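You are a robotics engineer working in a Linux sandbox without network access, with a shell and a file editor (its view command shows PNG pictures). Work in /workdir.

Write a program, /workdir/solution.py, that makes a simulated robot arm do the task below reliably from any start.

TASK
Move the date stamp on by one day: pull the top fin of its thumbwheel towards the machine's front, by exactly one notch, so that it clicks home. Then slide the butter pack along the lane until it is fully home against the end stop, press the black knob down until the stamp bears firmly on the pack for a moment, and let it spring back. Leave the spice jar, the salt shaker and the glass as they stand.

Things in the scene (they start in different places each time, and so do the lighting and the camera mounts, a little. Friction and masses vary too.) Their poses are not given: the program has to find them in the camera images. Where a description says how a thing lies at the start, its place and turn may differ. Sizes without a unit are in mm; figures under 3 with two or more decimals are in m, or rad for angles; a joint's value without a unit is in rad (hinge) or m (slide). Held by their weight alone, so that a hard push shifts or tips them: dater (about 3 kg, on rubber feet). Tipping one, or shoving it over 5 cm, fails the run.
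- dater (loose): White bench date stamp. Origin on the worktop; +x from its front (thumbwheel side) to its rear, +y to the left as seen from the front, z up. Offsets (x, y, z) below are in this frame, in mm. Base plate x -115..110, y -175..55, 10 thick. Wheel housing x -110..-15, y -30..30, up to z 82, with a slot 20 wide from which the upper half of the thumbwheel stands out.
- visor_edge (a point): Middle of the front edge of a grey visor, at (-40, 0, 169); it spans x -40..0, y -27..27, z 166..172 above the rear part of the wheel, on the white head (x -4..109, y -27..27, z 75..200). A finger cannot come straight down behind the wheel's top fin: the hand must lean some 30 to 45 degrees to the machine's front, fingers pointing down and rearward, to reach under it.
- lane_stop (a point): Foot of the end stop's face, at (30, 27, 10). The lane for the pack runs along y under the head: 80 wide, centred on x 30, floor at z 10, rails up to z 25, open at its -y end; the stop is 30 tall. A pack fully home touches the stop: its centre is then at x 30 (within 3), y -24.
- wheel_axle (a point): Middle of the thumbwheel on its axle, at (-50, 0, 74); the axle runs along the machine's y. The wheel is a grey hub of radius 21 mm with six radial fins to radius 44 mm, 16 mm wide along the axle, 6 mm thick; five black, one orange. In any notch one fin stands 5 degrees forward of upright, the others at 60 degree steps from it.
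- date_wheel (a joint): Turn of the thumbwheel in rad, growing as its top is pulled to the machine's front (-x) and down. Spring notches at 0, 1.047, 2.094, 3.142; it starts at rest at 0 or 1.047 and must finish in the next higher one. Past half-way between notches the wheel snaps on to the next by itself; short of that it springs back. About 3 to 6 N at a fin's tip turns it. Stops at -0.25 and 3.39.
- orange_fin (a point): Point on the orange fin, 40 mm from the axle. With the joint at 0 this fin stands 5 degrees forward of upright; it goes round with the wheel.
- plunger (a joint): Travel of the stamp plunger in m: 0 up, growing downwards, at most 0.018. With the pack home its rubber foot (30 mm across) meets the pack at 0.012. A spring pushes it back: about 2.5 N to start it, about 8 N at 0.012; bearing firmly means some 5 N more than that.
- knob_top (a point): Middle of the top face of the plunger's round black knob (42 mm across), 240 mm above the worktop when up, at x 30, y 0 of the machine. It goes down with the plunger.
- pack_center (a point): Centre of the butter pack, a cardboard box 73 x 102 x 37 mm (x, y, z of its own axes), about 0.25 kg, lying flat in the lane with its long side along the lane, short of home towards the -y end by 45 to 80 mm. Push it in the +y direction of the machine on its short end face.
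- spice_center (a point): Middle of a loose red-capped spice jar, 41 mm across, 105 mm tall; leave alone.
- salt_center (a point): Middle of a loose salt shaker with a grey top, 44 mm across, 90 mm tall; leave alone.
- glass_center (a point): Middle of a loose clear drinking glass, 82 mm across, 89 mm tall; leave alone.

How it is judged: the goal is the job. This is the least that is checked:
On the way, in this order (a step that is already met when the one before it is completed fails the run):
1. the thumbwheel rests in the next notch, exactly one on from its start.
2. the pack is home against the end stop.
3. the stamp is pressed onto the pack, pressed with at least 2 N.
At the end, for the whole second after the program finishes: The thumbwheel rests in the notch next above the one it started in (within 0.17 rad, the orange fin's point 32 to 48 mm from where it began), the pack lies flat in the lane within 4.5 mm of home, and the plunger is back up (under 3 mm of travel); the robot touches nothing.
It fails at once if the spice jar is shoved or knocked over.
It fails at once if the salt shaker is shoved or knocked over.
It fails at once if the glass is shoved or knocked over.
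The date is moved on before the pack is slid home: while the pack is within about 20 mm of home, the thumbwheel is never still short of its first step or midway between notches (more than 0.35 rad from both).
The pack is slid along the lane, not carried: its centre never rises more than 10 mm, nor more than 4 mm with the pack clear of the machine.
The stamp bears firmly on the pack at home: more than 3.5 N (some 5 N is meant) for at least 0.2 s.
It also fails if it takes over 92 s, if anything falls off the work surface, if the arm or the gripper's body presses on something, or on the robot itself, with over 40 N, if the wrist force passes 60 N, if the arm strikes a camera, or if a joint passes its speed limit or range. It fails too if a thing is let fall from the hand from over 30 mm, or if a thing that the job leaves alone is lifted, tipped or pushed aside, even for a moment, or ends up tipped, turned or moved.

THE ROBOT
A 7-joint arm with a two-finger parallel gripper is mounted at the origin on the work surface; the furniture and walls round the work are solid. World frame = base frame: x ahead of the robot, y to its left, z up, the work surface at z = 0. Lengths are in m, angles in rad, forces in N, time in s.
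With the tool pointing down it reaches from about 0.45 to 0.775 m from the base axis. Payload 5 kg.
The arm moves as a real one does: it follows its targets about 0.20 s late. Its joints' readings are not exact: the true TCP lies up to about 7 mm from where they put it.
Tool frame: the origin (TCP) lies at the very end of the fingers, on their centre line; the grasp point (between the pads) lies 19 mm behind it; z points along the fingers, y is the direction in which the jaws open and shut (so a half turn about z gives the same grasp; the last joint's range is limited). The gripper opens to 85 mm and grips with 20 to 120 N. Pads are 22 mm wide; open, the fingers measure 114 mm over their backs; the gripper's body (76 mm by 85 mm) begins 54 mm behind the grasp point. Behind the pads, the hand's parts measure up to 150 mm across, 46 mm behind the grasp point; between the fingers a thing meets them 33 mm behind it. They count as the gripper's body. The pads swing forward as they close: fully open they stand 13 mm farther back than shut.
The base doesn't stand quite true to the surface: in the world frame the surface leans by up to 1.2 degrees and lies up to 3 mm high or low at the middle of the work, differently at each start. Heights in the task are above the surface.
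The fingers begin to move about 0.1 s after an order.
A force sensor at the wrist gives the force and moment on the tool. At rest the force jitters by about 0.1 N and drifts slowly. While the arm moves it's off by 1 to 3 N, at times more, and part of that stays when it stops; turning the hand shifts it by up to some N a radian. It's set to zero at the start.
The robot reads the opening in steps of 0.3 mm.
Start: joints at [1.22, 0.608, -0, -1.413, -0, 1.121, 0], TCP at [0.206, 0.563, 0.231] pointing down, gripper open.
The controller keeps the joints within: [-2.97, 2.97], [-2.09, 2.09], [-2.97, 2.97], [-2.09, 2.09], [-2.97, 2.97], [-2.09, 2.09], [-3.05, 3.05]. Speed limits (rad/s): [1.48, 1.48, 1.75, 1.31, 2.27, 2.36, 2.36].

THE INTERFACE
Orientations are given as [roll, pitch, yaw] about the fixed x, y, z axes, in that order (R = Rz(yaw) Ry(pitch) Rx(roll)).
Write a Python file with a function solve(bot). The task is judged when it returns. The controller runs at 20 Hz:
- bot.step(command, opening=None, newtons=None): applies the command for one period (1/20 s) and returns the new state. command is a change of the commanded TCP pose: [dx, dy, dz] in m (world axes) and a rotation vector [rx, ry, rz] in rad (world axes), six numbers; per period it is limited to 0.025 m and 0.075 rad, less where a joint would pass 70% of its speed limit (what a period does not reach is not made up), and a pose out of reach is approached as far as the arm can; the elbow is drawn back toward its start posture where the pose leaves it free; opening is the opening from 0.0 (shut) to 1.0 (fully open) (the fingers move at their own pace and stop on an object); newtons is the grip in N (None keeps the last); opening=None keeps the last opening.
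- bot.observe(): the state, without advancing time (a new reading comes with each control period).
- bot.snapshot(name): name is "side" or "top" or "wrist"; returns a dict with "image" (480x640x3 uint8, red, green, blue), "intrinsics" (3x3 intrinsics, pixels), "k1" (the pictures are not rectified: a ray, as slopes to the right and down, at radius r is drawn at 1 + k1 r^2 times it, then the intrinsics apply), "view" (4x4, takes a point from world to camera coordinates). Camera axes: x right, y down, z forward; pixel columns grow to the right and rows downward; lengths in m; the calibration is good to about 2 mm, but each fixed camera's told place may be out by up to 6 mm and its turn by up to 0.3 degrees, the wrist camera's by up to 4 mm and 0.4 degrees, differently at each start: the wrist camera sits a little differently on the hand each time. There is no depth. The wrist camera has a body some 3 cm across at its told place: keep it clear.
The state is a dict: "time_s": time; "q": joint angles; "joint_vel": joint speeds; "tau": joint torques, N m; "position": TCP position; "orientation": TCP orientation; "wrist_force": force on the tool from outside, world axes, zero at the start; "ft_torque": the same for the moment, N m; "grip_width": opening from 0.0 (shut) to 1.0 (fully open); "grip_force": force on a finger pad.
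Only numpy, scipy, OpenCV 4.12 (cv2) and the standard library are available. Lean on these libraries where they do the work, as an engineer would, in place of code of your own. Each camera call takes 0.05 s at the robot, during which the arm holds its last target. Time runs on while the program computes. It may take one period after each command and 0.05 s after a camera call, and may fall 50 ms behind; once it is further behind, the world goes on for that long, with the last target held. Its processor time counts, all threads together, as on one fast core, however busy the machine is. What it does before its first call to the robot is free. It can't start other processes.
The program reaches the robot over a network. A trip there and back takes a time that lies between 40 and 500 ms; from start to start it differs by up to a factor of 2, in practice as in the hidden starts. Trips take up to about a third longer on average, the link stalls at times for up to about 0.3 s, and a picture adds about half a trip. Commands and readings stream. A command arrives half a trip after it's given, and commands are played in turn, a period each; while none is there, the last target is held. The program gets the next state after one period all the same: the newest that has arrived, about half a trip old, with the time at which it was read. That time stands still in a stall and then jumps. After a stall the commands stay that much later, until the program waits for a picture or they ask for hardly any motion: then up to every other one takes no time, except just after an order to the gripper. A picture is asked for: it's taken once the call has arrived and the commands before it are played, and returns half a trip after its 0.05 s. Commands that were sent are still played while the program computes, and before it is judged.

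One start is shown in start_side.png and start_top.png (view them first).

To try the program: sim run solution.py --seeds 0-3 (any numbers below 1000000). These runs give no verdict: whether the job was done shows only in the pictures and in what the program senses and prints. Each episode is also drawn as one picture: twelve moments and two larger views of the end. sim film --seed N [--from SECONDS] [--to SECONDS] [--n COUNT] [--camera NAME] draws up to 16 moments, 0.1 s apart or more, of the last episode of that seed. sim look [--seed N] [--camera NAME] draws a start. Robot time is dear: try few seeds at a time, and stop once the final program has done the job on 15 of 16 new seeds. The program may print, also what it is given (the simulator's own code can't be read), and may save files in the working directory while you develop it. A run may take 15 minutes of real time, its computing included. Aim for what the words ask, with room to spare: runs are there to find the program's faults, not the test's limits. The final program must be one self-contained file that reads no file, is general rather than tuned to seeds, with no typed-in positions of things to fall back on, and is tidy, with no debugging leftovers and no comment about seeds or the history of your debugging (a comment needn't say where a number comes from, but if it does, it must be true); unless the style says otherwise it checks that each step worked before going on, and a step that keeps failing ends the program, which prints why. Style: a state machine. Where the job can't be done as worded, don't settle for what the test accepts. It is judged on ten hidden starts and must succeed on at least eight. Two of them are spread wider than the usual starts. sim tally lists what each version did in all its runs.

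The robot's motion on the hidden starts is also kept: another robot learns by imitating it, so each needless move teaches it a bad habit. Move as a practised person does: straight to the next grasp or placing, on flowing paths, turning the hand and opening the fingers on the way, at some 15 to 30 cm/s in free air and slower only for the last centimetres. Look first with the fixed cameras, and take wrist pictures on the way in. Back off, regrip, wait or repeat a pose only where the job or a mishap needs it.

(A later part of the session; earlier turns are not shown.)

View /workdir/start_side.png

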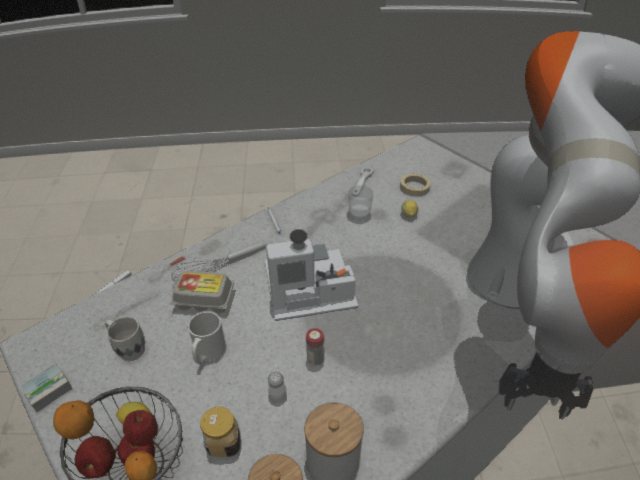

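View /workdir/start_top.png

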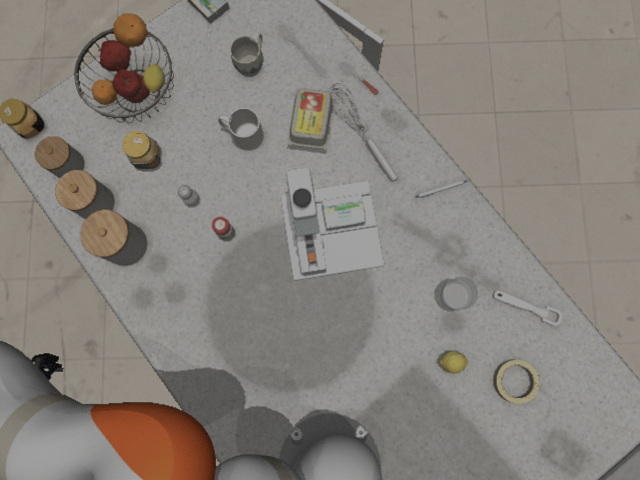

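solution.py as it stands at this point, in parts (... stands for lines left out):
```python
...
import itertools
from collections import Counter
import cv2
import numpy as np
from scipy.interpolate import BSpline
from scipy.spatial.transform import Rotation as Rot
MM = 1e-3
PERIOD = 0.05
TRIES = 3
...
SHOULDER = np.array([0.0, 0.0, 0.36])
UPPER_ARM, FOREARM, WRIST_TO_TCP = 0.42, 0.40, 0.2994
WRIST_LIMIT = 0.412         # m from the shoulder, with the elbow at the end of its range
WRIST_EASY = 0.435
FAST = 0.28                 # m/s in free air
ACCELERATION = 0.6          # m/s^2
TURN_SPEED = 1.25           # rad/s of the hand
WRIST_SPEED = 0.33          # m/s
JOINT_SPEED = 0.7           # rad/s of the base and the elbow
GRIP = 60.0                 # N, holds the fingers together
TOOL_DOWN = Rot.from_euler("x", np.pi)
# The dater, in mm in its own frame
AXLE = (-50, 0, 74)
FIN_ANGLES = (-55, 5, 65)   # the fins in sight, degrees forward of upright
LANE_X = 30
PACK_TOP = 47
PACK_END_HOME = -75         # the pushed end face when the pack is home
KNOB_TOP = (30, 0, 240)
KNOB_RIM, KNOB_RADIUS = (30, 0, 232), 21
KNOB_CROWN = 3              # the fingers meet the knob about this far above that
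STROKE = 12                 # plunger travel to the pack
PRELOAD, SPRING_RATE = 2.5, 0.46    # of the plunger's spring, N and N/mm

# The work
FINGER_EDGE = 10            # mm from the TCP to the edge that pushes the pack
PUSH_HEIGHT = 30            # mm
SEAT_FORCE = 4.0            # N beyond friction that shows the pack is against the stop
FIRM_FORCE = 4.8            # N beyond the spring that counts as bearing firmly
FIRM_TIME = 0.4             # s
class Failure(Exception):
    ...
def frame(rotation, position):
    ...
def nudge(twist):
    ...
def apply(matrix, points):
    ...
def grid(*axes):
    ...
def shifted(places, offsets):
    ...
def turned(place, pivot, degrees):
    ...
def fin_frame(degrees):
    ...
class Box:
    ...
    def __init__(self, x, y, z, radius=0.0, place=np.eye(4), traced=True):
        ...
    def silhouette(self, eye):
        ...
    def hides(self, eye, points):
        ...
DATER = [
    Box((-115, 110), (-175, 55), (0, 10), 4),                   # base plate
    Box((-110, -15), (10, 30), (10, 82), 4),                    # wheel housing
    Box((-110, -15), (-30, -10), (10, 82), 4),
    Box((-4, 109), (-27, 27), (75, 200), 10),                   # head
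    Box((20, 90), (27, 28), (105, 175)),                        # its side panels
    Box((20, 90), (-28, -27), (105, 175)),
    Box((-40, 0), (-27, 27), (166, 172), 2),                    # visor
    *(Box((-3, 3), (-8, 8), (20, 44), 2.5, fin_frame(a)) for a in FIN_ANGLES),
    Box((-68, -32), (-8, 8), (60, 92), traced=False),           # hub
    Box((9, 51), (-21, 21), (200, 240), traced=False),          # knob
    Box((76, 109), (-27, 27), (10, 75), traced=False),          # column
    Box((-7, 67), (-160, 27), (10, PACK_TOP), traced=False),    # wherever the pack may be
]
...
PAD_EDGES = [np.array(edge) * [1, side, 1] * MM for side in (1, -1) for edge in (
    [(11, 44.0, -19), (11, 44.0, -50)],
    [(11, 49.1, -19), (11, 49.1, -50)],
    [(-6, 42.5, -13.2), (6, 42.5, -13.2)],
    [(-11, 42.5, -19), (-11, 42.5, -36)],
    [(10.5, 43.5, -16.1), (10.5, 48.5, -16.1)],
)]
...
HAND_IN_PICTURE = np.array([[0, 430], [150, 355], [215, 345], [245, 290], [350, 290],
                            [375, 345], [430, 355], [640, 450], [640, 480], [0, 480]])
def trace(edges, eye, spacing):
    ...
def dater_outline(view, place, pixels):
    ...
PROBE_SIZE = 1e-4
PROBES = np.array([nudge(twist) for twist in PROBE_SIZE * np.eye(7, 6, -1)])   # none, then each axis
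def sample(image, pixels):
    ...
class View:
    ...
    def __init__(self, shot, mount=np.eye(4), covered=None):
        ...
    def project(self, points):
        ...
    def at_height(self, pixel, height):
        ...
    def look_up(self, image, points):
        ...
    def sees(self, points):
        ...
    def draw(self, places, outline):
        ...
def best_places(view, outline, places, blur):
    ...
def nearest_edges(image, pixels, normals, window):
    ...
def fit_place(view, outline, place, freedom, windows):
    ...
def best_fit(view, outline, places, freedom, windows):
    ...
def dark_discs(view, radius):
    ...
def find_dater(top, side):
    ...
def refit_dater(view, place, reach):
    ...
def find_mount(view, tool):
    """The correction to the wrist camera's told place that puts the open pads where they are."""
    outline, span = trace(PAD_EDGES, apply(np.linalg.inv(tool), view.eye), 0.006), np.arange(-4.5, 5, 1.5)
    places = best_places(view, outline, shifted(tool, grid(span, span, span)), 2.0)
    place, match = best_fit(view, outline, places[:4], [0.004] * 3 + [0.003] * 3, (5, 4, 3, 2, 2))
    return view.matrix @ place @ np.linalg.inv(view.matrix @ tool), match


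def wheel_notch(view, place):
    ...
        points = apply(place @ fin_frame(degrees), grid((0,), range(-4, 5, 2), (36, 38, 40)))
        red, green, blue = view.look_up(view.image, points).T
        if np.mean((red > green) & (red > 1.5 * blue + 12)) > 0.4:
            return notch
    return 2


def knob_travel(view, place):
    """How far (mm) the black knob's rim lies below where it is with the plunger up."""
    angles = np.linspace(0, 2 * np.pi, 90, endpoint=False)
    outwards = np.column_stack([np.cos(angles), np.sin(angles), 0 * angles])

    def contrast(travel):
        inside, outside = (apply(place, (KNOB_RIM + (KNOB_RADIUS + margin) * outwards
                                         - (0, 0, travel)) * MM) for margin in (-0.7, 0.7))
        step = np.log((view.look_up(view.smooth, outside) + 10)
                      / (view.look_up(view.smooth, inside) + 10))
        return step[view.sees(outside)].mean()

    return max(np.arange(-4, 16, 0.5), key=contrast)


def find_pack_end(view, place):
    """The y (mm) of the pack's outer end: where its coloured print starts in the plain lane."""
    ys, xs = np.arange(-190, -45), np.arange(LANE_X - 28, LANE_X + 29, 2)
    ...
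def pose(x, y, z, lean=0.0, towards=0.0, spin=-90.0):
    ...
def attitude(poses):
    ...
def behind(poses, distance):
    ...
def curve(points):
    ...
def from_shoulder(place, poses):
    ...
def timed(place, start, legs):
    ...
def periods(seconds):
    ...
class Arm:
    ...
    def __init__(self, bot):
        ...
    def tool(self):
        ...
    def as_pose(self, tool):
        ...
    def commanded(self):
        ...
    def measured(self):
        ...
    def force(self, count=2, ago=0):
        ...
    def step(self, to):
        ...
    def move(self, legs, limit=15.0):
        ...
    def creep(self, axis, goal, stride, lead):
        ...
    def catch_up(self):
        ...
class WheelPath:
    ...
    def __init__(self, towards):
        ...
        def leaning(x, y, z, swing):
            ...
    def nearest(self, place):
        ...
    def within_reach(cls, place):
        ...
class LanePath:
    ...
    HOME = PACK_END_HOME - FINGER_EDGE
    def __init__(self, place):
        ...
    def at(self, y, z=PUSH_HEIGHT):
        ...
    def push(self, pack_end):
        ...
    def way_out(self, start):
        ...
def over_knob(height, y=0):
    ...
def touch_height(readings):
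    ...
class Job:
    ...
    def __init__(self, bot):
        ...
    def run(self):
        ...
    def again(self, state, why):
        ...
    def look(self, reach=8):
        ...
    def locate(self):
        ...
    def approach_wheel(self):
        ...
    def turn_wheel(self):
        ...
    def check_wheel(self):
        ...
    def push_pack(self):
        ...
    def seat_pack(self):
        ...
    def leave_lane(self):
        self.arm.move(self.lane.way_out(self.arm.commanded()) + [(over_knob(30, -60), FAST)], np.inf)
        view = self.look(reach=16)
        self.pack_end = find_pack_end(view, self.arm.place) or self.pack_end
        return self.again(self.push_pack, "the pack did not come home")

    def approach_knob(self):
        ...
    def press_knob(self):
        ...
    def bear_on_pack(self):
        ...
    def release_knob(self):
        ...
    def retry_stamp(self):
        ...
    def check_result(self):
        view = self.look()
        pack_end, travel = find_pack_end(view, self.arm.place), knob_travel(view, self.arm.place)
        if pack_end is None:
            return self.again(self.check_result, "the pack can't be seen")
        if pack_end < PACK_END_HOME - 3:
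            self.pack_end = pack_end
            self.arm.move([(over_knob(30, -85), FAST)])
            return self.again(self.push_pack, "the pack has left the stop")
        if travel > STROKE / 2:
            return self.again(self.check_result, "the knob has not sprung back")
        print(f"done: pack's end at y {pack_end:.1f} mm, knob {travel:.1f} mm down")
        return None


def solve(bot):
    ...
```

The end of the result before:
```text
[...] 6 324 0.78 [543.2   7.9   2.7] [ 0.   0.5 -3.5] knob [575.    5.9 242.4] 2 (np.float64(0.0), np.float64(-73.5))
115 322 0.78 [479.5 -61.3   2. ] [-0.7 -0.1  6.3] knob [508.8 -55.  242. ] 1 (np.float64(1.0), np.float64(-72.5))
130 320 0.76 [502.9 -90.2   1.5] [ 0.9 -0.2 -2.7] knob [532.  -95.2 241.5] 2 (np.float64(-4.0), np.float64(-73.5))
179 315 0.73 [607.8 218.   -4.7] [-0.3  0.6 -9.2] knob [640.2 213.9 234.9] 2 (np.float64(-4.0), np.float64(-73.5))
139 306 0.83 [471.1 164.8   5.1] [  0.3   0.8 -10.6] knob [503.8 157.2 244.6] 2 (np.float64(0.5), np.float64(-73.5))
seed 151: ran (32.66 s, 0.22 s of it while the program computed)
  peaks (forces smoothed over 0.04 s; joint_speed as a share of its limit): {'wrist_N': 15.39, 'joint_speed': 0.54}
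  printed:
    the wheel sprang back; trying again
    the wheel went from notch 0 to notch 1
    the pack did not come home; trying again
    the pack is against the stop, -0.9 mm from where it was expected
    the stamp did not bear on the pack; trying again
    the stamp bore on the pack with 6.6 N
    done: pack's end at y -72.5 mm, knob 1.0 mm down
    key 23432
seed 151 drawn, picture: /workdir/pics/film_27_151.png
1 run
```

```bash
cd /workdir; cat > dev/a8.py <<'E'
import sys; sys.path.insert(0,'.')
from solution import *
import pickle
ims=[]
for seed in (4,130,179,139):
    d=pickle.load(open(f'data/r{seed}.pkl','rb')); n,sh,k,P=d['shots'][5]; v=View(sh,d['mount'],HAND_IN_PICTURE); T,m=refit_dater(v,P,8)
    im=cv2.resize((255*(sh['image'][...,::-1]/255.)**.6).astype(np.uint8),None,fx=3,fy=3,interpolation=cv2.INTER_CUBIC); a=np.linspace(0,6.28,60)
    for z,c in((232,(0,0,255)),(236,(0,255,0)),(220,(255,0,0))):
        for p in v.project(apply(T,np.c_[30+21*np.cos(a),21*np.sin(a),z+0*a]*MM)): cv2.circle(im,tuple(((p+.5)*3).astype(int).tolist()),1,c,-1)
    ims.append(im[200*3:360*3,220*3:380*3])
cv2.imwrite('pics/m.png',np.hstack(ims))
E
python3 dev/a8.py
```

View /workdir/pics/m.png

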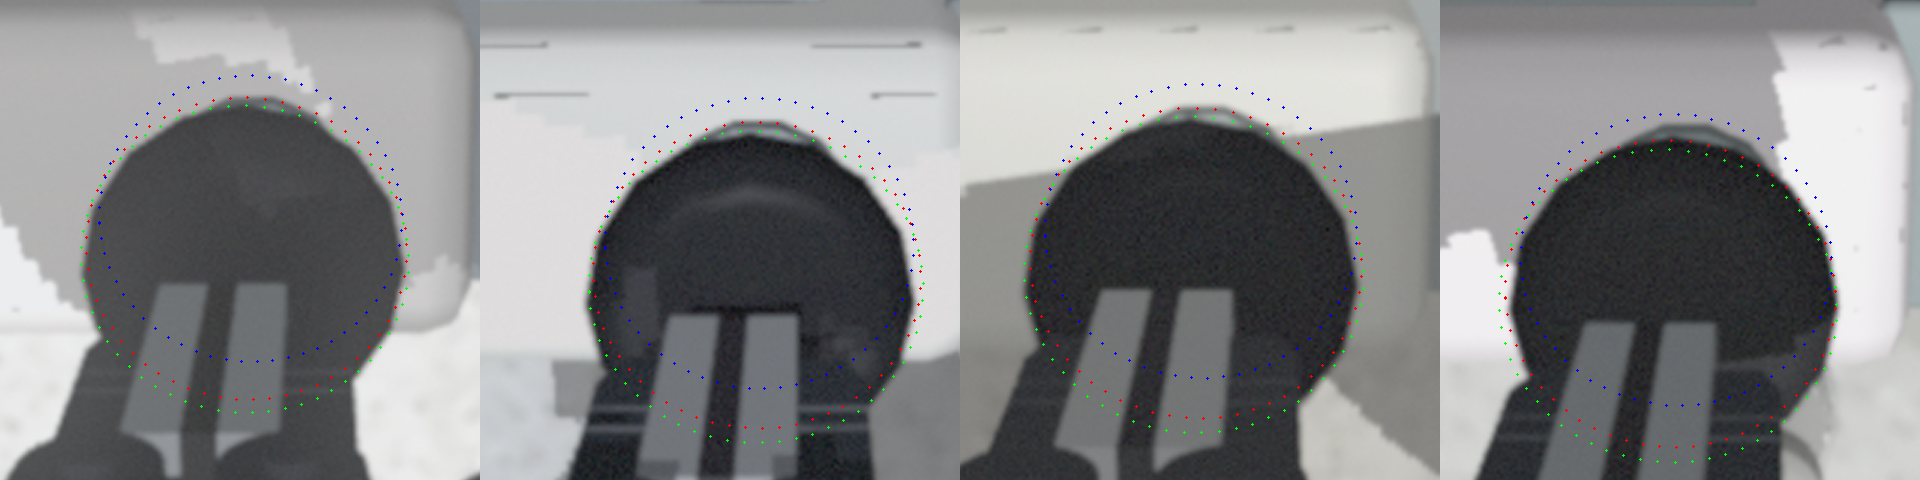

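```bash
cd /workdir; python3 - <<'E'
s=open('solution.py').read()
s=s.replace('''def knob_travel(view, place):
    """How far (mm) the black knob's rim lies below where it is with the plunger up."""''','''def knob_is_up(view, place):
    """Whether the black knob's rim is seen nearer the top of its stroke than the bottom."""''')
s=s.replace("return max(np.arange(-4, 16, 0.5), key=contrast)","return max(range(-6, STROKE + 5), key=contrast) < STROKE / 2")
s=s.replace("pack_end, travel = find_pack_end(view, self.arm.place), knob_travel(view, self.arm.place)","pack_end = find_pack_end(view, self.arm.place)")
s=s.replace("if travel > STROKE / 2:","if not knob_is_up(view, self.arm.place):")
s=s.replace('''print(f"done: pack's end at y {pack_end:.1f} mm, knob {travel:.1f} mm down")''','''print(f"done: the knob is up and the pack's end is at y {pack_end:.1f} mm")''')
s=s.replace('''    outline, span = trace(PAD_EDGES, apply(np.linalg.inv(tool), view.eye), 0.006), np.arange(-4.5, 5, 1.5)
''','''    outline = trace(PAD_EDGES, apply(np.linalg.inv(tool), view.eye), 0.006)
    span = np.arange(-4.5, 5, 1.5)
''')
s=s.replace("KNOB_RIM, KNOB_RADIUS = (30, 0, 232), 21\nKNOB_CROWN = 3              # the fingers meet the knob about this far above that\n","KNOB_CROWN = 3              # the fingers meet the knob about this far above its nominal top\nKNOB_RIM = (30, 0, 232)     # middle of its widest circle\nKNOB_RADIUS = 21\n")
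open('solution.py','w').write(s)
E
cat solution.py; awk 'length>104' solution.py; python3 -m pyflakes solution.py 2>/dev/null
```

```text
"""Date stamp: move the thumbwheel on one notch, slide the pack home, press the knob.

The dater is found with the fixed cameras, then fitted closely in wrist pictures taken on
the way. All the work is done with the shut fingertips. Hand poses are planned in the
dater's frame as [x, y, z, tilt about x, tilt about y, spin].
"""
import itertools
from collections import Counter

import cv2
import numpy as np
from scipy.interpolate import BSpline
from scipy.spatial.transform import Rotation as Rot

MM = 1e-3
PERIOD = 0.05
TRIES = 3

# The arm
SHOULDER = np.array([0.0, 0.0, 0.36])
UPPER_ARM, FOREARM, WRIST_TO_TCP = 0.42, 0.40, 0.2994
WRIST_LIMIT = 0.412         # m from the shoulder, with the elbow at the end of its range
WRIST_EASY = 0.435
FAST = 0.28                 # m/s in free air
ACCELERATION = 0.6          # m/s^2
TURN_SPEED = 1.25           # rad/s of the hand
WRIST_SPEED = 0.33          # m/s
JOINT_SPEED = 0.7           # rad/s of the base and the elbow
GRIP = 60.0                 # N, holds the fingers together
TOOL_DOWN = Rot.from_euler("x", np.pi)

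# The dater, in mm in its own frame
AXLE = (-50, 0, 74)
FIN_ANGLES = (-55, 5, 65)   # the fins in sight, degrees forward of upright
LANE_X = 30
PACK_TOP = 47
PACK_END_HOME = -75         # the pushed end face when the pack is home
KNOB_TOP = (30, 0, 240)
KNOB_CROWN = 3              # the fingers meet the knob about this far above its nominal top
KNOB_RIM = (30, 0, 232)     # middle of its widest circle
KNOB_RADIUS = 21
STROKE = 12                 # plunger travel to the pack
PRELOAD, SPRING_RATE = 2.5, 0.46    # of the plunger's spring, N and N/mm

# The work
FINGER_EDGE = 10            # mm from the TCP to the edge that pushes the pack
PUSH_HEIGHT = 30            # mm
SEAT_FORCE = 4.0            # N beyond friction that shows the pack is against the stop
FIRM_FORCE = 4.8            # N beyond the spring that counts as bearing firmly
FIRM_TIME = 0.4             # s


class Failure(Exception):
    """The job cannot go on."""


# ---------------------------------------------------------------- geometry

def frame(rotation, position):
    matrix = np.eye(4)
    matrix[:3, :3], matrix[:3, 3] = rotation.as_matrix(), position
    return matrix


def nudge(twist):
    return frame(Rot.from_rotvec(twist[3:]), twist[:3])


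def apply(matrix, points):
    return np.asarray(points) @ matrix[:3, :3].T + matrix[:3, 3]


def grid(*axes):
    """Points in m from lists of coordinates in mm."""
    return np.array(list(itertools.product(*axes)), float) * MM


def shifted(places, offsets):
    """Every place moved by every offset."""
    moved = np.repeat(np.reshape(places, (-1, 1, 4, 4)), len(offsets), axis=1)
    moved[..., :3, 3] += offsets
    return moved.reshape(-1, 4, 4)


def turned(place, pivot, degrees):
    """The place turned about the upright through one of its points, by each angle."""
    turns = [Rot.from_euler("z", angle, degrees=True) for angle in degrees]
    return np.array([place @ frame(turn, pivot - turn.apply(pivot)) for turn in turns])


def fin_frame(degrees):
    return frame(Rot.from_euler("y", -degrees, degrees=True), np.array(AXLE) * MM)


class Box:
    """A box with rounded edges; an untraced one only hides what is behind it."""

    def __init__(self, x, y, z, radius=0.0, place=np.eye(4), traced=True):
        limits = np.array([x, y, z]) * MM
        self.place = place @ frame(Rot.identity(), limits.mean(1))
        self.inverse = np.linalg.inv(self.place)
        self.half = np.ptp(limits, axis=1) / 2
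        self.radius, self.traced = radius * MM, traced

    def silhouette(self, eye):
        """The (start, end) of each edge that bounds the box as seen from eye."""
        eye, core = apply(self.inverse, eye), self.half - self.radius
        for k, a, b in itertools.product(range(3), (1, -1), (1, -1)):
            i, j = (k + 1) % 3, (k + 2) % 3
            u, v = a * eye[i] - core[i], b * eye[j] - core[j]
            if u * v < 0:
                ends = np.zeros((2, 3))
                ends[:, i] = a * (core[i] + self.radius * abs(v) / np.hypot(u, v))
                ends[:, j] = b * (core[j] + self.radius * abs(u) / np.hypot(u, v))
                ends[:, k] = -core[k], core[k]
                yield apply(self.place, ends)

    def hides(self, eye, points):
        eye = apply(self.inverse, eye)
        rays = apply(self.inverse, points) - eye + 1e-12
        a, b = (-self.half - eye) / rays, (self.half - eye) / rays
        enter, leave = np.minimum(a, b).max(1), np.maximum(a, b).min(1)
        return (enter < leave) & (enter < 0.995)


DATER = [
    Box((-115, 110), (-175, 55), (0, 10), 4),                   # base plate
    Box((-110, -15), (10, 30), (10, 82), 4),                    # wheel housing
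    Box((-110, -15), (-30, -10), (10, 82), 4),
    Box((-4, 109), (-27, 27), (75, 200), 10),                   # head
    Box((20, 90), (27, 28), (105, 175)),                        # its side panels
    Box((20, 90), (-28, -27), (105, 175)),
    Box((-40, 0), (-27, 27), (166, 172), 2),                    # visor
    *(Box((-3, 3), (-8, 8), (20, 44), 2.5, fin_frame(a)) for a in FIN_ANGLES),
    Box((-68, -32), (-8, 8), (60, 92), traced=False),           # hub
    Box((9, 51), (-21, 21), (200, 240), traced=False),          # knob
    Box((76, 109), (-27, 27), (10, 75), traced=False),          # column
    Box((-7, 67), (-160, 27), (10, PACK_TOP), traced=False),    # wherever the pack may be
]

# Edges of the open pads that the wrist camera sees, in the tool frame
PAD_EDGES = [np.array(edge) * [1, side, 1] * MM for side in (1, -1) for edge in (
    [(11, 44.0, -19), (11, 44.0, -50)],
    [(11, 49.1, -19), (11, 49.1, -50)],
    [(-6, 42.5, -13.2), (6, 42.5, -13.2)],
    [(-11, 42.5, -19), (-11, 42.5, -36)],
    [(10.5, 43.5, -16.1), (10.5, 48.5, -16.1)],
)]

# Where the shut hand covers the wrist picture
HAND_IN_PICTURE = np.array([[0, 430], [150, 355], [215, 345], [245, 290], [350, 290],
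                            [375, 345], [430, 355], [640, 450], [640, 480], [0, 480]])


def trace(edges, eye, spacing):
    """Rows of [point, direction] along the edges, spacing (rad) apart as seen from eye."""
    rows = [np.zeros((0, 6))]
    for start, end in edges:
        a, b = start - eye, end - eye
        count = round(np.arctan2(np.linalg.norm(np.cross(a, b)), a @ b) / spacing)
        points = start + np.outer((np.arange(count) + 0.5) / max(count, 1), b - a)
        rows.append(np.hstack([points, np.tile((b - a) / np.linalg.norm(b - a), (count, 1))]))
    return np.vstack(rows)


def dater_outline(view, place, pixels):
    """The dater's visible outline in its own frame, a point every so many pixels."""
    eye, spacing = apply(np.linalg.inv(place), view.eye), pixels / view.intrinsics[0, 0]
    parts = [trace(box.silhouette(eye) if box.traced else [], eye, spacing) for box in DATER]
    owner = np.repeat(np.arange(len(DATER)), [len(part) for part in parts])
    outline = np.vstack(parts)
    seen = view.sees(apply(place, outline[:, :3]))
    for index, box in enumerate(DATER):
        seen &= (owner == index) | ~box.hides(eye, outline[:, :3])
    return outline[seen]


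# ---------------------------------------------------------------- vision

PROBE_SIZE = 1e-4
PROBES = np.array([nudge(twist) for twist in PROBE_SIZE * np.eye(7, 6, -1)])   # none, then each axis


def sample(image, pixels):
    pixels = pixels.astype(np.float32)
    return cv2.remap(image, pixels[..., 0], pixels[..., 1], cv2.INTER_LINEAR)


class View:
    """A picture with its calibration; mount corrects the camera's told place."""

    def __init__(self, shot, mount=np.eye(4), covered=None):
        self.image = shot["image"].astype(np.float32)
        self.smooth = cv2.GaussianBlur(self.image, (0, 0), 0.7)
        self.intrinsics, self.k1 = np.array(shot["intrinsics"]), shot["k1"]
        self.matrix = mount @ shot["view"]
        self.eye = np.linalg.inv(self.matrix)[:3, 3]
        self.clear = np.zeros(self.image.shape[:2], np.uint8)
        self.clear[4:-4, 4:-4] = 1
        if covered is not None:
            cv2.fillPoly(self.clear, [covered], 0)

    def project(self, points):
        local = apply(self.matrix, points)
        slope = local[..., :2] / local[..., 2:]
        slope *= 1 + self.k1 * np.minimum((slope ** 2).sum(-1, keepdims=True), 1.5)
        return slope * self.intrinsics.diagonal()[:2] + self.intrinsics[:2, 2]

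    def at_height(self, pixel, height):
        slope = cv2.undistortPoints(np.array([[pixel]], float), self.intrinsics,
                                    np.array([self.k1, 0, 0, 0]))[0, 0]
        ray = np.append(slope, 1) @ self.matrix[:3, :3]
        return self.eye + ray * (height - self.eye[2]) / ray[2]

    def look_up(self, image, points):
        return sample(image, self.project(points)[None])[0]

    def sees(self, points):
        return self.look_up(self.clear, points) > 0

    def draw(self, places, outline):
        """Pixels and edge normals of an outline, for one place or a stack of them."""
        turns = np.swapaxes(places[..., :3, :3], -1, -2)
        points = outline[:, :3] @ turns + places[..., None, :3, 3]
        pixels = self.project(points)
        along = self.project(points + MM * outline[:, 3:] @ turns) - pixels
        return pixels, along[..., ::-1] * [1, -1] / np.linalg.norm(along, axis=-1, keepdims=True)


def best_places(view, outline, places, blur):
    """The places, in the order of how well the outline lies along the picture's edges."""
    shade = cv2.GaussianBlur(np.log(view.image.mean(2) + 25), (0, 0), blur)
    pixels, normals = view.draw(places, outline)
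    slope = sample(np.dstack(np.gradient(shade)[::-1]) * blur, pixels)
    across = np.abs((slope * normals).sum(-1))
    along = np.abs(slope[..., 0] * normals[..., 1] - slope[..., 1] * normals[..., 0])
    return places[np.argsort(-(np.maximum(across - along, 0) / (across + 0.03)).mean(1))]


def nearest_edges(image, pixels, normals, window):
    """Offset along each normal of the likeliest edge, and how much it can be trusted."""
    offsets = np.arange(-window - 1, window + 1.01, 0.5)
    profile = sample(image, pixels[:, None] + offsets[:, None] * normals[:, None])
    slope = np.linalg.norm(profile[:, 2:] - profile[:, :-2], axis=2)
    before, here, after, offsets = slope[:, :-2], slope[:, 1:-1], slope[:, 2:], offsets[2:-2]
    peaks = (here >= before) & (here > after)
    score = peaks * np.sqrt(here) * np.exp(-(offsets / window) ** 2)
    best = np.arange(len(pixels)), score.argmax(1)
    a, b, c = before[best], here[best], after[best]
    fraction = np.clip((a - c) / np.minimum(a - 2 * b + c, -1e-6), -1, 1)
    return offsets[best[1]] + 0.25 * fraction, peaks[best] * np.clip((b - 3) / 10, 0, 1)


def fit_place(view, outline, place, freedom, windows):
    """Draws the outline onto the picture's edges, with freedom as the prior on the twist.

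    Returns the place and the share of the outline that lies on an edge.
    """
    prior, total = np.diag(1 / np.square(freedom)), np.zeros(6)
    for window in windows:
        pixels, normals = view.draw(place @ PROBES, outline)
        offsets, trust = nearest_edges(view.smooth, pixels[0], normals[0], window)
        jacobian = ((pixels[1:] - pixels[0]) * normals[0]).sum(-1).T / PROBE_SIZE
        twist = np.zeros(6)
        for _ in range(4):
            weights = trust / (1 + (3 * (offsets - jacobian @ twist) / window) ** 2) ** 2
            weighted = jacobian.T * weights
            twist = np.linalg.solve(weighted @ jacobian + prior, weighted @ offsets - prior @ total)
        place, total = place @ nudge(twist), total + twist
    return place, np.mean((trust > 0.2) & (np.abs(offsets - jacobian @ twist) < 1.0))


def best_fit(view, outline, places, freedom, windows):
    fits = [fit_place(view, outline, place, freedom, windows) for place in places]
    return max(fits, key=lambda fit: fit[1])


def dark_discs(view, radius):
    """At each pixel, how much darker a disc is than the ring round it."""
    span = np.arange(-round(1.6 * radius), round(1.6 * radius) + 1)
    distance = np.hypot(*np.meshgrid(span, span)) / radius
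    disc, ring = distance < 0.85, (distance > 1.15) & (distance < 1.55)
    return cv2.filter2D(np.log(view.image.max(2) + 12), -1, ring / ring.sum() - disc / disc.sum())


def find_dater(top, side):
    """The knob is the black disc that both cameras see at its height; the outline gives the turn."""
    knob = np.array(KNOB_TOP) * MM
    in_top = dark_discs(top, 10)
    in_side = cv2.dilate(dark_discs(side, 9), np.ones((15, 15)))
    peaks = np.argwhere((in_top == cv2.dilate(in_top, np.ones((15, 15)))) & (in_top > 0.2))
    if not len(peaks):
        return None, 0.0
    spots = np.array([top.at_height(peak[::-1], knob[2]) for peak in peaks])
    spot = spots[np.minimum(in_top[tuple(peaks.T)], side.look_up(in_side, spots)).argmax()]
    places = turned(frame(Rot.identity(), spot - knob), knob, np.arange(-48, 49, 1.5))
    outline = dater_outline(top, places[len(places) // 2], 5)
    places = best_places(top, outline, shifted(places, grid((-4, 0, 4), (-4, 0, 4), (0,))), 1.2)
    freedom = [0.01, 0.01, 0.001, 0.006, 0.006, 0.03]
    return best_fit(top, dater_outline(top, places[0], 3), places[:6], freedom, (4, 3, 2, 2))


def refit_dater(view, place, reach):
    """The dater's place in a wrist picture, searched within reach (mm) of where it was."""
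    across = np.arange(-reach, reach + 1, 4)
    places = turned(place, np.array(AXLE) * MM, (-2.5, 0, 2.5))
    places = shifted(places, grid(across, across, range(-10, 11, 5)))
    places = best_places(view, dater_outline(view, place, 18), places, 3.0)
    freedom = [0.01, 0.01, 0.01, 0.012, 0.012, 0.03]
    outline = dater_outline(view, places[0], 10)
    place, _ = best_fit(view, outline, places[:8], freedom, (12, 9, 6, 4, 3, 2))
    return fit_place(view, dater_outline(view, place, 4), place, freedom, (4, 3, 3, 2, 2))


def find_mount(view, tool):
    """The correction to the wrist camera's told place that puts the open pads where they are."""
    outline = trace(PAD_EDGES, apply(np.linalg.inv(tool), view.eye), 0.006)
    span = np.arange(-4.5, 5, 1.5)
    places = best_places(view, outline, shifted(tool, grid(span, span, span)), 2.0)
    place, match = best_fit(view, outline, places[:4], [0.004] * 3 + [0.003] * 3, (5, 4, 3, 2, 2))
    return view.matrix @ place @ np.linalg.inv(view.matrix @ tool), match


def wheel_notch(view, place):
    """0 with the orange fin on top, 1 with it in front, 2 with it gone on into the housing."""
    for notch, degrees in enumerate(FIN_ANGLES[1:]):
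        points = apply(place @ fin_frame(degrees), grid((0,), range(-4, 5, 2), (36, 38, 40)))
        red, green, blue = view.look_up(view.image, points).T
        if np.mean((red > green) & (red > 1.5 * blue + 12)) > 0.4:
            return notch
    return 2


def knob_is_up(view, place):
    """Whether the black knob's rim is seen nearer the top of its stroke than the bottom."""
< truncated lines 336-402 >
...M), -1, 1))
    paces = [(poses[:, :3], FAST), (poses[:, 3:], TURN_SPEED), (wrists, WRIST_SPEED),
             (base, JOINT_SPEED), (elbow, JOINT_SPEED)]
    strides = np.max([np.linalg.norm(np.diff(part, axis=0), axis=1) * FAST / pace
                      for part, pace in paces], axis=0)

    gain = 2 * ACCELERATION * np.append(0, np.cumsum(strides + 1e-9))
    squares = np.r_[0, speeds[1:-1] ** 2, 0]
    squares = np.minimum(np.minimum.accumulate(squares - gain) + gain,
                         np.minimum.accumulate((squares + gain)[::-1])[::-1] - gain)
    speeds = np.sqrt(np.maximum(squares, 1e-12))
    times = np.append(0, np.cumsum(2 * strides / (speeds[1:] + speeds[:-1])))
    ticks = np.linspace(0, times[-1], int(times[-1] / PERIOD) + 2)[1:]
    return np.column_stack([np.interp(ticks, times, column) for column in poses.T])


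def periods(seconds):
    return range(round(seconds / PERIOD))


class Arm:
    """Moves the shut hand through poses in the dater's frame."""

    def __init__(self, bot):
        self.bot = bot
        self.state = bot.observe()
        self.target = self.tool()
        self.place = np.eye(4)
        self.forces = [self.state["wrist_force"]]

    def tool(self):
        return frame(Rot.from_euler("xyz", self.state["orientation"]), self.state["position"])

    def as_pose(self, tool):
        local = np.linalg.inv(self.place) @ tool
        up = -local[:3, 2]
        tilt = np.cross([0, 0, 1], up) / np.sinc(np.arccos(np.clip(up[2], -1, 1)) / np.pi)
        heading = Rot.from_rotvec(-tilt).apply(local[:3, 0])
        return np.r_[local[:3, 3], tilt[:2], np.arctan2(heading[1], heading[0])]

    def commanded(self):
        return self.as_pose(self.target)

    def measured(self):
        return self.as_pose(self.tool())

    def force(self, count=2, ago=0):
        """The mean of the last few readings of the force on the hand, in the dater's frame."""
        return np.mean(self.forces[-count - ago:][:count], axis=0) @ self.place[:3, :3]

    def step(self, to):
        target = self.place @ frame(attitude(to), to[:3])
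        turn = Rot.from_matrix(target[:3, :3] @ self.target[:3, :3].T).as_rotvec()
        self.state = self.bot.step(np.r_[target[:3, 3] - self.target[:3, 3], turn], 0.0, GRIP)
        self.target = target
        self.forces.append(self.state["wrist_force"])

    def move(self, legs, limit=15.0):
        """Follows the legs; gives way and returns False if the force jumps by over limit."""
        for to in timed(self.place, self.commanded(), legs):
            self.step(to)
            if np.linalg.norm(self.force() - self.force(4, ago=12)) > limit:
                self.move([(self.measured(), FAST)], np.inf)
                return False
        return True

    def creep(self, axis, goal, stride, lead):
        """One period's stride towards goal along an axis (all in mm).

        The command stays within lead of the last reading, so a late link can't add to the force.
        """
        to = self.commanded()
        gap = goal - to[axis] / MM
        room = lead - np.sign(gap) * (to[axis] - self.measured()[axis]) / MM
        to[axis] += np.sign(gap) * np.clip(room, 0, min(stride, abs(gap))) * MM
        self.step(to)

    def catch_up(self):
        """If the arm has stopped short of its commands, carries on from where it really is."""
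        self.state = self.bot.observe()
        for _ in periods(1.5):
            if np.linalg.norm(self.state["position"] - self.target[:3, 3]) < 2 * MM:
                return
            self.step(self.commanded())
        self.target = self.tool()


class WheelPath:
    """The way in behind the top fin, the pull, and the way out.

    With the hand leaning straight to the front the wrist would be nearer the shoulder than
    the elbow allows, so it leans to the front left and passes under the visor's corner.
    """

    def __init__(self, towards):
        lean = np.interp(towards, (70, 100), (47, 53))
        spin = np.interp(towards, (70, 100), (-75, -58))
        start = np.interp(towards, (60, 110), (-27, -36))

        def leaning(x, y, z, swing):
            return pose(x, y, z, lean, towards + swing, spin)

        self.hooked = leaning(start, 7.5, 108, 0)
        self.standoff = behind(self.hooked, 100 * MM)
        self.approach = [(behind(self.standoff, 30 * MM) + [0, 0, 25 * MM, 0, 0, 0], FAST),
                         (self.standoff, 0.2)]
        self.way_in = [(behind(self.hooked, 50 * MM), 0.18), (behind(self.hooked, 20 * MM), 0.06),
                       (self.hooked, 0.05)]
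        # The pull sinks with the fin's tip, so that friction presses the dater down, not up.
        self.pull = [(leaning(start - 14, 7.5, 107, 0), 0.045),
                     (leaning(start - 27, 10.5, 100.5, 1), 0.05),
                     (leaning(start - 39, 12, 96, 3), 0.06),
                     (leaning(-86, 12, 105, 6), 0.1),
                     (pose(-84, 26, 165, lean - 9, min(towards + 20, 115), spin - 7), FAST),
                     (pose(-55, 0, 215), FAST)]

    def nearest(self, place):
        """The least distance from the wrist to the shoulder along the path."""
        poses = np.vstack([[self.standoff], curve([self.hooked] + [p for p, _ in self.pull])])
        return np.linalg.norm(from_shoulder(place, poses), axis=1).min()

    @classmethod
    def within_reach(cls, place):
        """The path that leans most to the front, of those the arm can follow."""
        paths = [cls(towards) for towards in range(65, 111, 5)]
        best = max(paths, key=lambda path: min(path.nearest(place), WRIST_EASY))
        if best.nearest(place) < WRIST_LIMIT:
            raise Failure("the wheel is too near the robot's base to be reached")
        return best


class LanePath:
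    """The way down behind the pack, along the lane, and out again.

    The hand comes down nearly upright, so that it hardly overhangs the lane's end, and leans
    away as it nears the head. Fore and aft it leans so as to keep the wrist in easy reach.
    """

    HOME = PACK_END_HOME - FINGER_EDGE

    def __init__(self, place):
        distance = np.linalg.norm(apply(place, np.array([LANE_X, -130, 0]) * MM))
        self.rearward = np.interp(distance, (0.48, 0.70), (8, -6))

    def at(self, y, z=PUSH_HEIGHT):
        outward = np.interp(y, (-165, -95), (5, 12))
        return np.r_[np.array([LANE_X, y, z]) * MM, np.radians([outward, self.rearward, -90])]

    def push(self, pack_end):
        """Ends with the pack all but home."""
        start = pack_end - FINGER_EDGE - 12
        return [(self.at(start, 190), FAST), (self.at(start, 58), 0.16), (self.at(start), 0.07),
                (self.at(start + 14), 0.08), (self.at(self.HOME - 1.5), 0.06)]

    def way_out(self, start):
        """Off the pack and up beside the head to the height of the knob."""
        y = start[1] / MM - 12
        return [(self.at(y), 0.1), (self.at(y, 55), 0.2), (self.at(y, 110), FAST),
                (over_knob(50, -85), FAST)]


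def over_knob(height, y=0):
    return pose(KNOB_TOP[0], KNOB_TOP[1] + y, KNOB_TOP[2] + KNOB_CROWN + height)


def touch_height(readings):
    """Where the plunger's preload was met, from (height, force) readings; None before that."""
    if len(readings) < 4:
        return None
    heights, loads = np.transpose(readings)
    if loads[-1] - np.median(loads[:3]) < PRELOAD:
        return None
    last_free = np.diff(loads).argmax()
    sunk = max(loads[last_free + 1] - loads[last_free] - PRELOAD, 0) / SPRING_RATE
    return min(heights[last_free] - 0.4, heights[last_free + 1] + sunk + 0.6)


# ---------------------------------------------------------------- the job

class Job:
    """The state machine: each state does one step, checks it and returns the next state."""

    def __init__(self, bot):
        self.bot, self.arm = bot, Arm(bot)
        self.setbacks = Counter()
        self.mount = self.wheel = self.lane = self.first_notch = self.pack_end = None
        self.stroke_end = self.spring_force = None

    def run(self):
        state = self.locate
        while state:
            state = state()

    def again(self, state, why):
        self.setbacks[state.__name__] += 1
        if self.setbacks[state.__name__] >= TRIES:
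            raise Failure(why)
        print(f"{why}; trying again")
        return state

    def look(self, reach=8):
        """Takes a wrist picture and refits the dater in it."""
        for attempt in range(TRIES):
            view = View(self.bot.snapshot("wrist"), self.mount, HAND_IN_PICTURE)
            place, match = refit_dater(view, self.arm.place, reach + 8 * attempt)
            if match > 0.5:
                self.arm.place = place
                self.arm.catch_up()
                return view
        raise Failure("the dater can't be made out in the wrist picture")

    def locate(self):
        top, side, wrist = (View(self.bot.snapshot(name)) for name in ("top", "side", "wrist"))
        place, match = find_dater(top, side)
        if match < 0.45:
            return self.again(self.locate, "the dater was not found")
        self.pack_end = find_pack_end(top, place)
        if self.pack_end is None:
            return self.again(self.locate, "the pack was not found in the lane")
        self.mount, match = find_mount(wrist, self.arm.tool())
        if match < 0.5:
            return self.again(self.locate, "the pads were not found in the wrist picture")
        self.arm.place = place
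        self.wheel, self.lane = WheelPath.within_reach(place), LanePath(place)
        return self.approach_wheel

    def approach_wheel(self):
        if not self.arm.move(self.wheel.approach):
            raise Failure("the hand met something on its way to the wheel")
        view = self.look(reach=20)
        notch = wheel_notch(view, self.arm.place)
        if self.first_notch is None:
            if notch > 1:
                raise Failure("the orange fin is in neither starting notch")
            self.first_notch = notch
        if notch == self.first_notch:
            return self.turn_wheel
        self.arm.move(self.wheel.pull[-1:])
        return self.check_wheel

    def turn_wheel(self):
        if self.arm.move(self.wheel.way_in, 10.0) and self.arm.move(self.wheel.pull, 20.0):
            return self.check_wheel
        self.arm.move([(behind(self.arm.commanded(), 60 * MM), 0.1)], np.inf)
        return self.again(self.approach_wheel, "the fingers were blocked at the wheel")

    def check_wheel(self):
        view = self.look()
        notch = wheel_notch(view, self.arm.place)
        if notch == self.first_notch:
            return self.again(self.approach_wheel, "the wheel sprang back")
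        if notch != self.first_notch + 1:
            raise Failure(f"the wheel went from notch {self.first_notch} to notch {notch}")
        print(f"the wheel went from notch {self.first_notch} to notch {notch}")
        return self.push_pack

    def push_pack(self):
        return self.seat_pack if self.arm.move(self.lane.push(self.pack_end)) else self.leave_lane

    def seat_pack(self):
        arm = self.arm
        sliding = arm.force(4)[1]
        for _ in periods(4):
            arm.creep(1, LanePath.HOME + 8, stride=0.3, lead=1.3)
            if sliding - arm.force()[1] > SEAT_FORCE:
                short = LanePath.HOME - arm.measured()[1] / MM
                if short > 4:
                    break
                print(f"the pack is against the stop, {-short:+.1f} mm from where it was expected")
                return self.approach_knob
        return self.leave_lane

    def leave_lane(self):
        self.arm.move(self.lane.way_out(self.arm.commanded()) + [(over_knob(30, -60), FAST)], np.inf)
        view = self.look(reach=16)
        self.pack_end = find_pack_end(view, self.arm.place) or self.pack_end
        return self.again(self.push_pack, "the pack did not come home")

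    def approach_knob(self):
        start = self.arm.commanded()
        way = self.lane.way_out(start) if start[2] < PACK_TOP * MM else []
        if not self.arm.move(way + [(over_knob(36), 0.16), (over_knob(4), 0.06)], 25.0):
            raise Failure("the hand met something on its way to the knob")
        return self.press_knob

    def press_knob(self):
        """Takes the stamp down to the pack, one stroke below where the fingers meet the knob."""
        arm, crown = self.arm, KNOB_TOP[2] + KNOB_CROWN
        readings, top = [], None
        for _ in periods(4):
            arm.creep(2, crown - STROKE + 2 if top is None else top - STROKE, stride=1.1, lead=7)
            height, load = arm.measured()[2] / MM, arm.force(1)[2]
            if height < crown + 12:
                readings.append((height, load))
            if top is None:
                top = touch_height(readings)
            elif height < top - STROKE + 0.9 or load > readings[0][1] + 12:
                self.stroke_end = top - STROKE
                self.spring_force = np.median([force + SPRING_RATE * (z - self.stroke_end)
                                               for z, force in readings if z < top - 1])
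                return self.bear_on_pack
        return self.retry_stamp

    def bear_on_pack(self):
        """The arm is stiff, so the last of the way is made by force, in hundredths of a mm."""
        arm, firm = self.arm, 0.0
        for _ in periods(8):
            load = arm.force()[2] - self.spring_force
            to = arm.commanded()
            to[2] -= np.interp(load, (1, 2, 5.5, 7, 13), (0.03, 0.01, 0.005, 0, -0.04)) * MM
            arm.step(to)
            firm = firm + PERIOD if load > FIRM_FORCE else 0.0
            if firm > FIRM_TIME:
                print(f"the stamp bore on the pack with {load:.1f} N")
                self.release_knob()
                return self.check_result
            if arm.measured()[2] / MM < self.stroke_end - 4:
                break
        return self.retry_stamp

    def release_knob(self):
        self.arm.move([(over_knob(0), 0.07), (over_knob(30), 0.2)], np.inf)

    def retry_stamp(self):
        self.release_knob()
        self.look()
        return self.again(self.approach_knob, "the stamp did not bear on the pack")

    def check_result(self):
        view = self.look()
        pack_end = find_pack_end(view, self.arm.place)
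        if pack_end is None:
            return self.again(self.check_result, "the pack can't be seen")
        if pack_end < PACK_END_HOME - 3:
            self.pack_end = pack_end
            self.arm.move([(over_knob(30, -85), FAST)])
            return self.again(self.push_pack, "the pack has left the stop")
        if not knob_is_up(view, self.arm.place):
            return self.again(self.check_result, "the knob has not sprung back")
        print(f"done: the knob is up and the pack's end is at y {pack_end:.1f} mm")
        return None


def solve(bot):
    try:
        Job(bot).run()
    except Failure as failure:
        print(f"stopped: {failure}")
```

```bash
cd /workdir; python3 - <<'E'
s=open('solution.py').read()
s=s.replace('''    With the hand leaning straight to the front the wrist would be nearer the shoulder than
    the elbow allows, so it leans to the front left and passes under the visor's corner.
''','''    With the hand leaning straight to the front the wrist would mostly be nearer the shoulder
    than the elbow allows, so it leans to the left as well and passes under the visor's corner.
''')
s=s.replace("WRIST_EASY = 0.435\n","WRIST_EASY = 0.435          # the same with room to spare\n")
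open('solution.py','w').write(s)
E
sim run solution.py --seeds 2000-2003
```

```text
seed 2000: ran (18.85 s, 0.18 s of it while the program computed)
  peaks (forces smoothed over 0.04 s; joint_speed as a share of its limit): {'wrist_N': 16.79, 'joint_speed': 0.51}
  printed:
    the wheel went from notch 1 to notch 2
    the pack is against the stop, +0.5 mm from where it was expected
    the stamp bore on the pack with 8.3 N
    done: the knob is up and the pack's end is at y -73.5 mm
seed 2001: ran (20.12 s, 0.17 s of it while the program computed)
  peaks (forces smoothed over 0.04 s; joint_speed as a share of its limit): {'wrist_N': 14.92, 'joint_speed': 0.55}
  printed:
    the wheel went from notch 0 to notch 1
    the pack is against the stop, +0.2 mm from where it was expected
    the stamp bore on the pack with 6.4 N
    done: the knob is up and the pack's end is at y -73.5 mm
seed 2002: ran (19.41 s, 0.17 s of it while the program computed)
  peaks (forces smoothed over 0.04 s; joint_speed as a share of its limit): {'wrist_N': 15.24, 'joint_speed': 0.41}
  printed:
    the wheel went from notch 1 to notch 2
    the pack is against the stop, -0.2 mm from where it was expected
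    the stamp bore on the pack with 6.9 N
    done: the knob is up and the pack's end is at y -73.5 mm
seed 2003: ran (18.13 s, 0.16 s of it while the program computed)
  peaks (forces smoothed over 0.04 s; joint_speed as a share of its limit): {'wrist_N': 16.98, 'joint_speed': 0.55}
  printed:
    the wheel went from notch 1 to notch 2
    the pack is against the stop, -0.0 mm from where it was expected
    the stamp bore on the pack with 8.6 N
    done: the knob is up and the pack's end is at y -73.5 mm
seed 2000 drawn, picture: /workdir/pics/film_31_2000.png
seed 2001 drawn, picture: /workdir/pics/film_31_2001.png
seed 2002 drawn, picture: /workdir/pics/film_31_2002.png
seed 2003 drawn, picture: /workdir/pics/film_31_2003.png
4 run
```

View /workdir/pics/film_31_2001.png

```bash
cd /workdir; for r in 2004-2007 2008-2011 2012-2015; do sim run solution.py --seeds $r | grep -v -e printed: -e drawn; done
```

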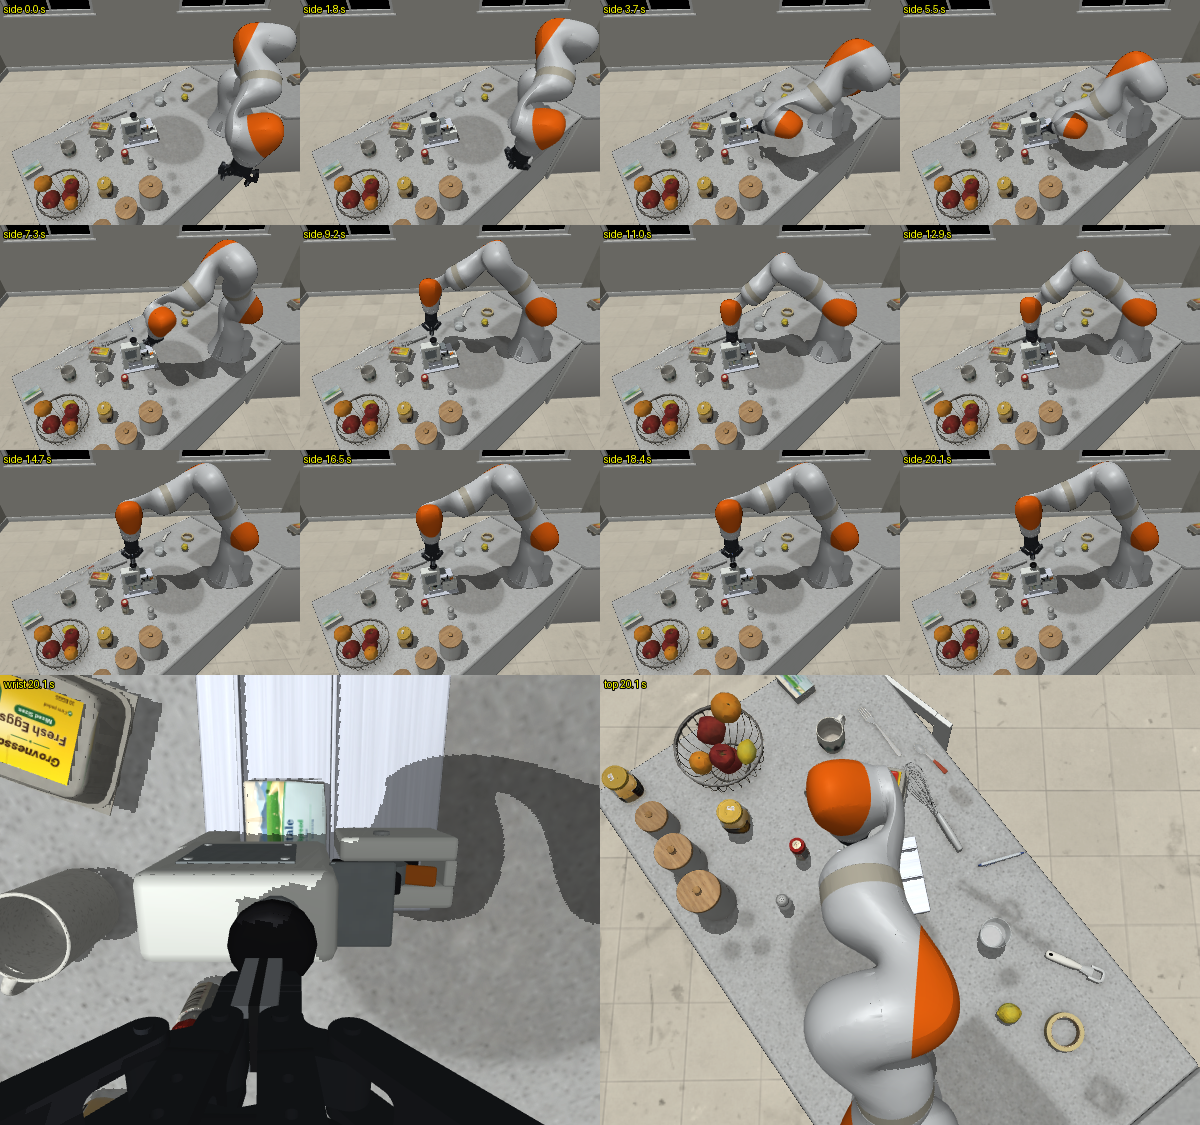

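```text
seed 2004: ran (19.61 s, 0.16 s of it while the program computed)
  peaks (forces smoothed over 0.04 s; joint_speed as a share of its limit): {'wrist_N': 15.22, 'joint_speed': 0.52}
    the wheel went from notch 1 to notch 2
    the pack is against the stop, +0.5 mm from where it was expected
    the stamp bore on the pack with 6.3 N
    done: the knob is up and the pack's end is at y -73.5 mm
seed 2005: ran (19.16 s, 0.14 s of it while the program computed)
  peaks (forces smoothed over 0.04 s; joint_speed as a share of its limit): {'wrist_N': 15.72, 'joint_speed': 0.58}
    the wheel went from notch 0 to notch 1
    the pack is against the stop, +0.4 mm from where it was expected
    the stamp bore on the pack with 7.1 N
    done: the knob is up and the pack's end is at y -73.5 mm
seed 2006: ran (19.15 s, 0.16 s of it while the program computed)
  peaks (forces smoothed over 0.04 s; joint_speed as a share of its limit): {'wrist_N': 16.74, 'joint_speed': 0.47}
    the wheel went from notch 0 to notch 1
    the pack is against the stop, -0.2 mm from where it was expected
    the stamp bore on the pack with 8.6 N
    done: the knob is up and the pack's end is at y -73.5 mm
seed 2007: ran (19.62 s, 0.15 s of it while the program computed)
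  peaks (forces smoothed over 0.04 s; joint_speed as a share of its limit): {'wrist_N': 16.02, 'joint_speed': 0.61}
    the wheel went from notch 0 to notch 1
    the pack is against the stop, +0.3 mm from where it was expected
    the stamp bore on the pack with 7.9 N
    done: the knob is up and the pack's end is at y -72.5 mm
4 run
seed 2008: ran (20.54 s, 0.17 s of it while the program computed)
  peaks (forces smoothed over 0.04 s; joint_speed as a share of its limit): {'wrist_N': 14.39, 'joint_speed': 0.44}
    the wheel went from notch 0 to notch 1
    the pack is against the stop, +0.8 mm from where it was expected
    the stamp bore on the pack with 5.9 N
    done: the knob is up and the pack's end is at y -73.5 mm
seed 2009: ran (19.37 s, 0.18 s of it while the program computed)
  peaks (forces smoothed over 0.04 s; joint_speed as a share of its limit): {'wrist_N': 15.3, 'joint_speed': 0.44}
    the wheel went from notch 0 to notch 1
    the pack is against the stop, -0.5 mm from where it was expected
    the stamp bore on the pack with 6.2 N
    done: the knob is up and the pack's end is at y -72.5 mm
seed 2010: ran (19.23 s, 0.18 s of it while the program computed)
  peaks (forces smoothed over 0.04 s; joint_speed as a share of its limit): {'wrist_N': 15.23, 'joint_speed': 0.49}
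    the wheel went from notch 1 to notch 2
    the pack is against the stop, +0.5 mm from where it was expected
    the stamp bore on the pack with 6.6 N
    done: the knob is up and the pack's end is at y -73.5 mm
seed 2011: stopped at 9.88 s: the force at the wrist passed 60 N (9.88 s, 0.16 s of it while the program computed)
  peaks (forces smoothed over 0.04 s; joint_speed as a share of its limit): {'wrist_N': 63.32, 'joint_speed': 0.56}
    the wheel went from notch 1 to notch 2
4 run
seed 2012: ran (19.91 s, 0.16 s of it while the program computed)
  peaks (forces smoothed over 0.04 s; joint_speed as a share of its limit): {'wrist_N': 15.09, 'joint_speed': 0.43}
    the wheel went from notch 1 to notch 2
    the pack is against the stop, +0.0 mm from where it was expected
    the stamp bore on the pack with 6.3 N
    done: the knob is up and the pack's end is at y -73.5 mm
seed 2013: ran (19.4 s, 0.17 s of it while the program computed)
  peaks (forces smoothed over 0.04 s; joint_speed as a share of its limit): {'wrist_N': 15.24, 'joint_speed': 0.6}
    the wheel went from notch 1 to notch 2
    the pack is against the stop, +0.3 mm from where it was expected
    the stamp bore on the pack with 6.5 N
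    done: the knob is up and the pack's end is at y -73.5 mm
seed 2014: ran (19.08 s, 0.16 s of it while the program computed)
  peaks (forces smoothed over 0.04 s; joint_speed as a share of its limit): {'wrist_N': 14.75, 'joint_speed': 0.53}
    the wheel went from notch 1 to notch 2
    the pack is against the stop, +0.6 mm from where it was expected
    the stamp bore on the pack with 6.2 N
    done: the knob is up and the pack's end is at y -73.5 mm
seed 2015: ran (19.77 s, 0.16 s of it while the program computed)
  peaks (forces smoothed over 0.04 s; joint_speed as a share of its limit): {'wrist_N': 14.99, 'joint_speed': 0.57}
    the wheel went from notch 0 to notch 1
    the pack is against the stop, +1.0 mm from where it was expected
    the stamp bore on the pack with 6.4 N
    done: the knob is up and the pack's end is at y -73.5 mm
4 run
```

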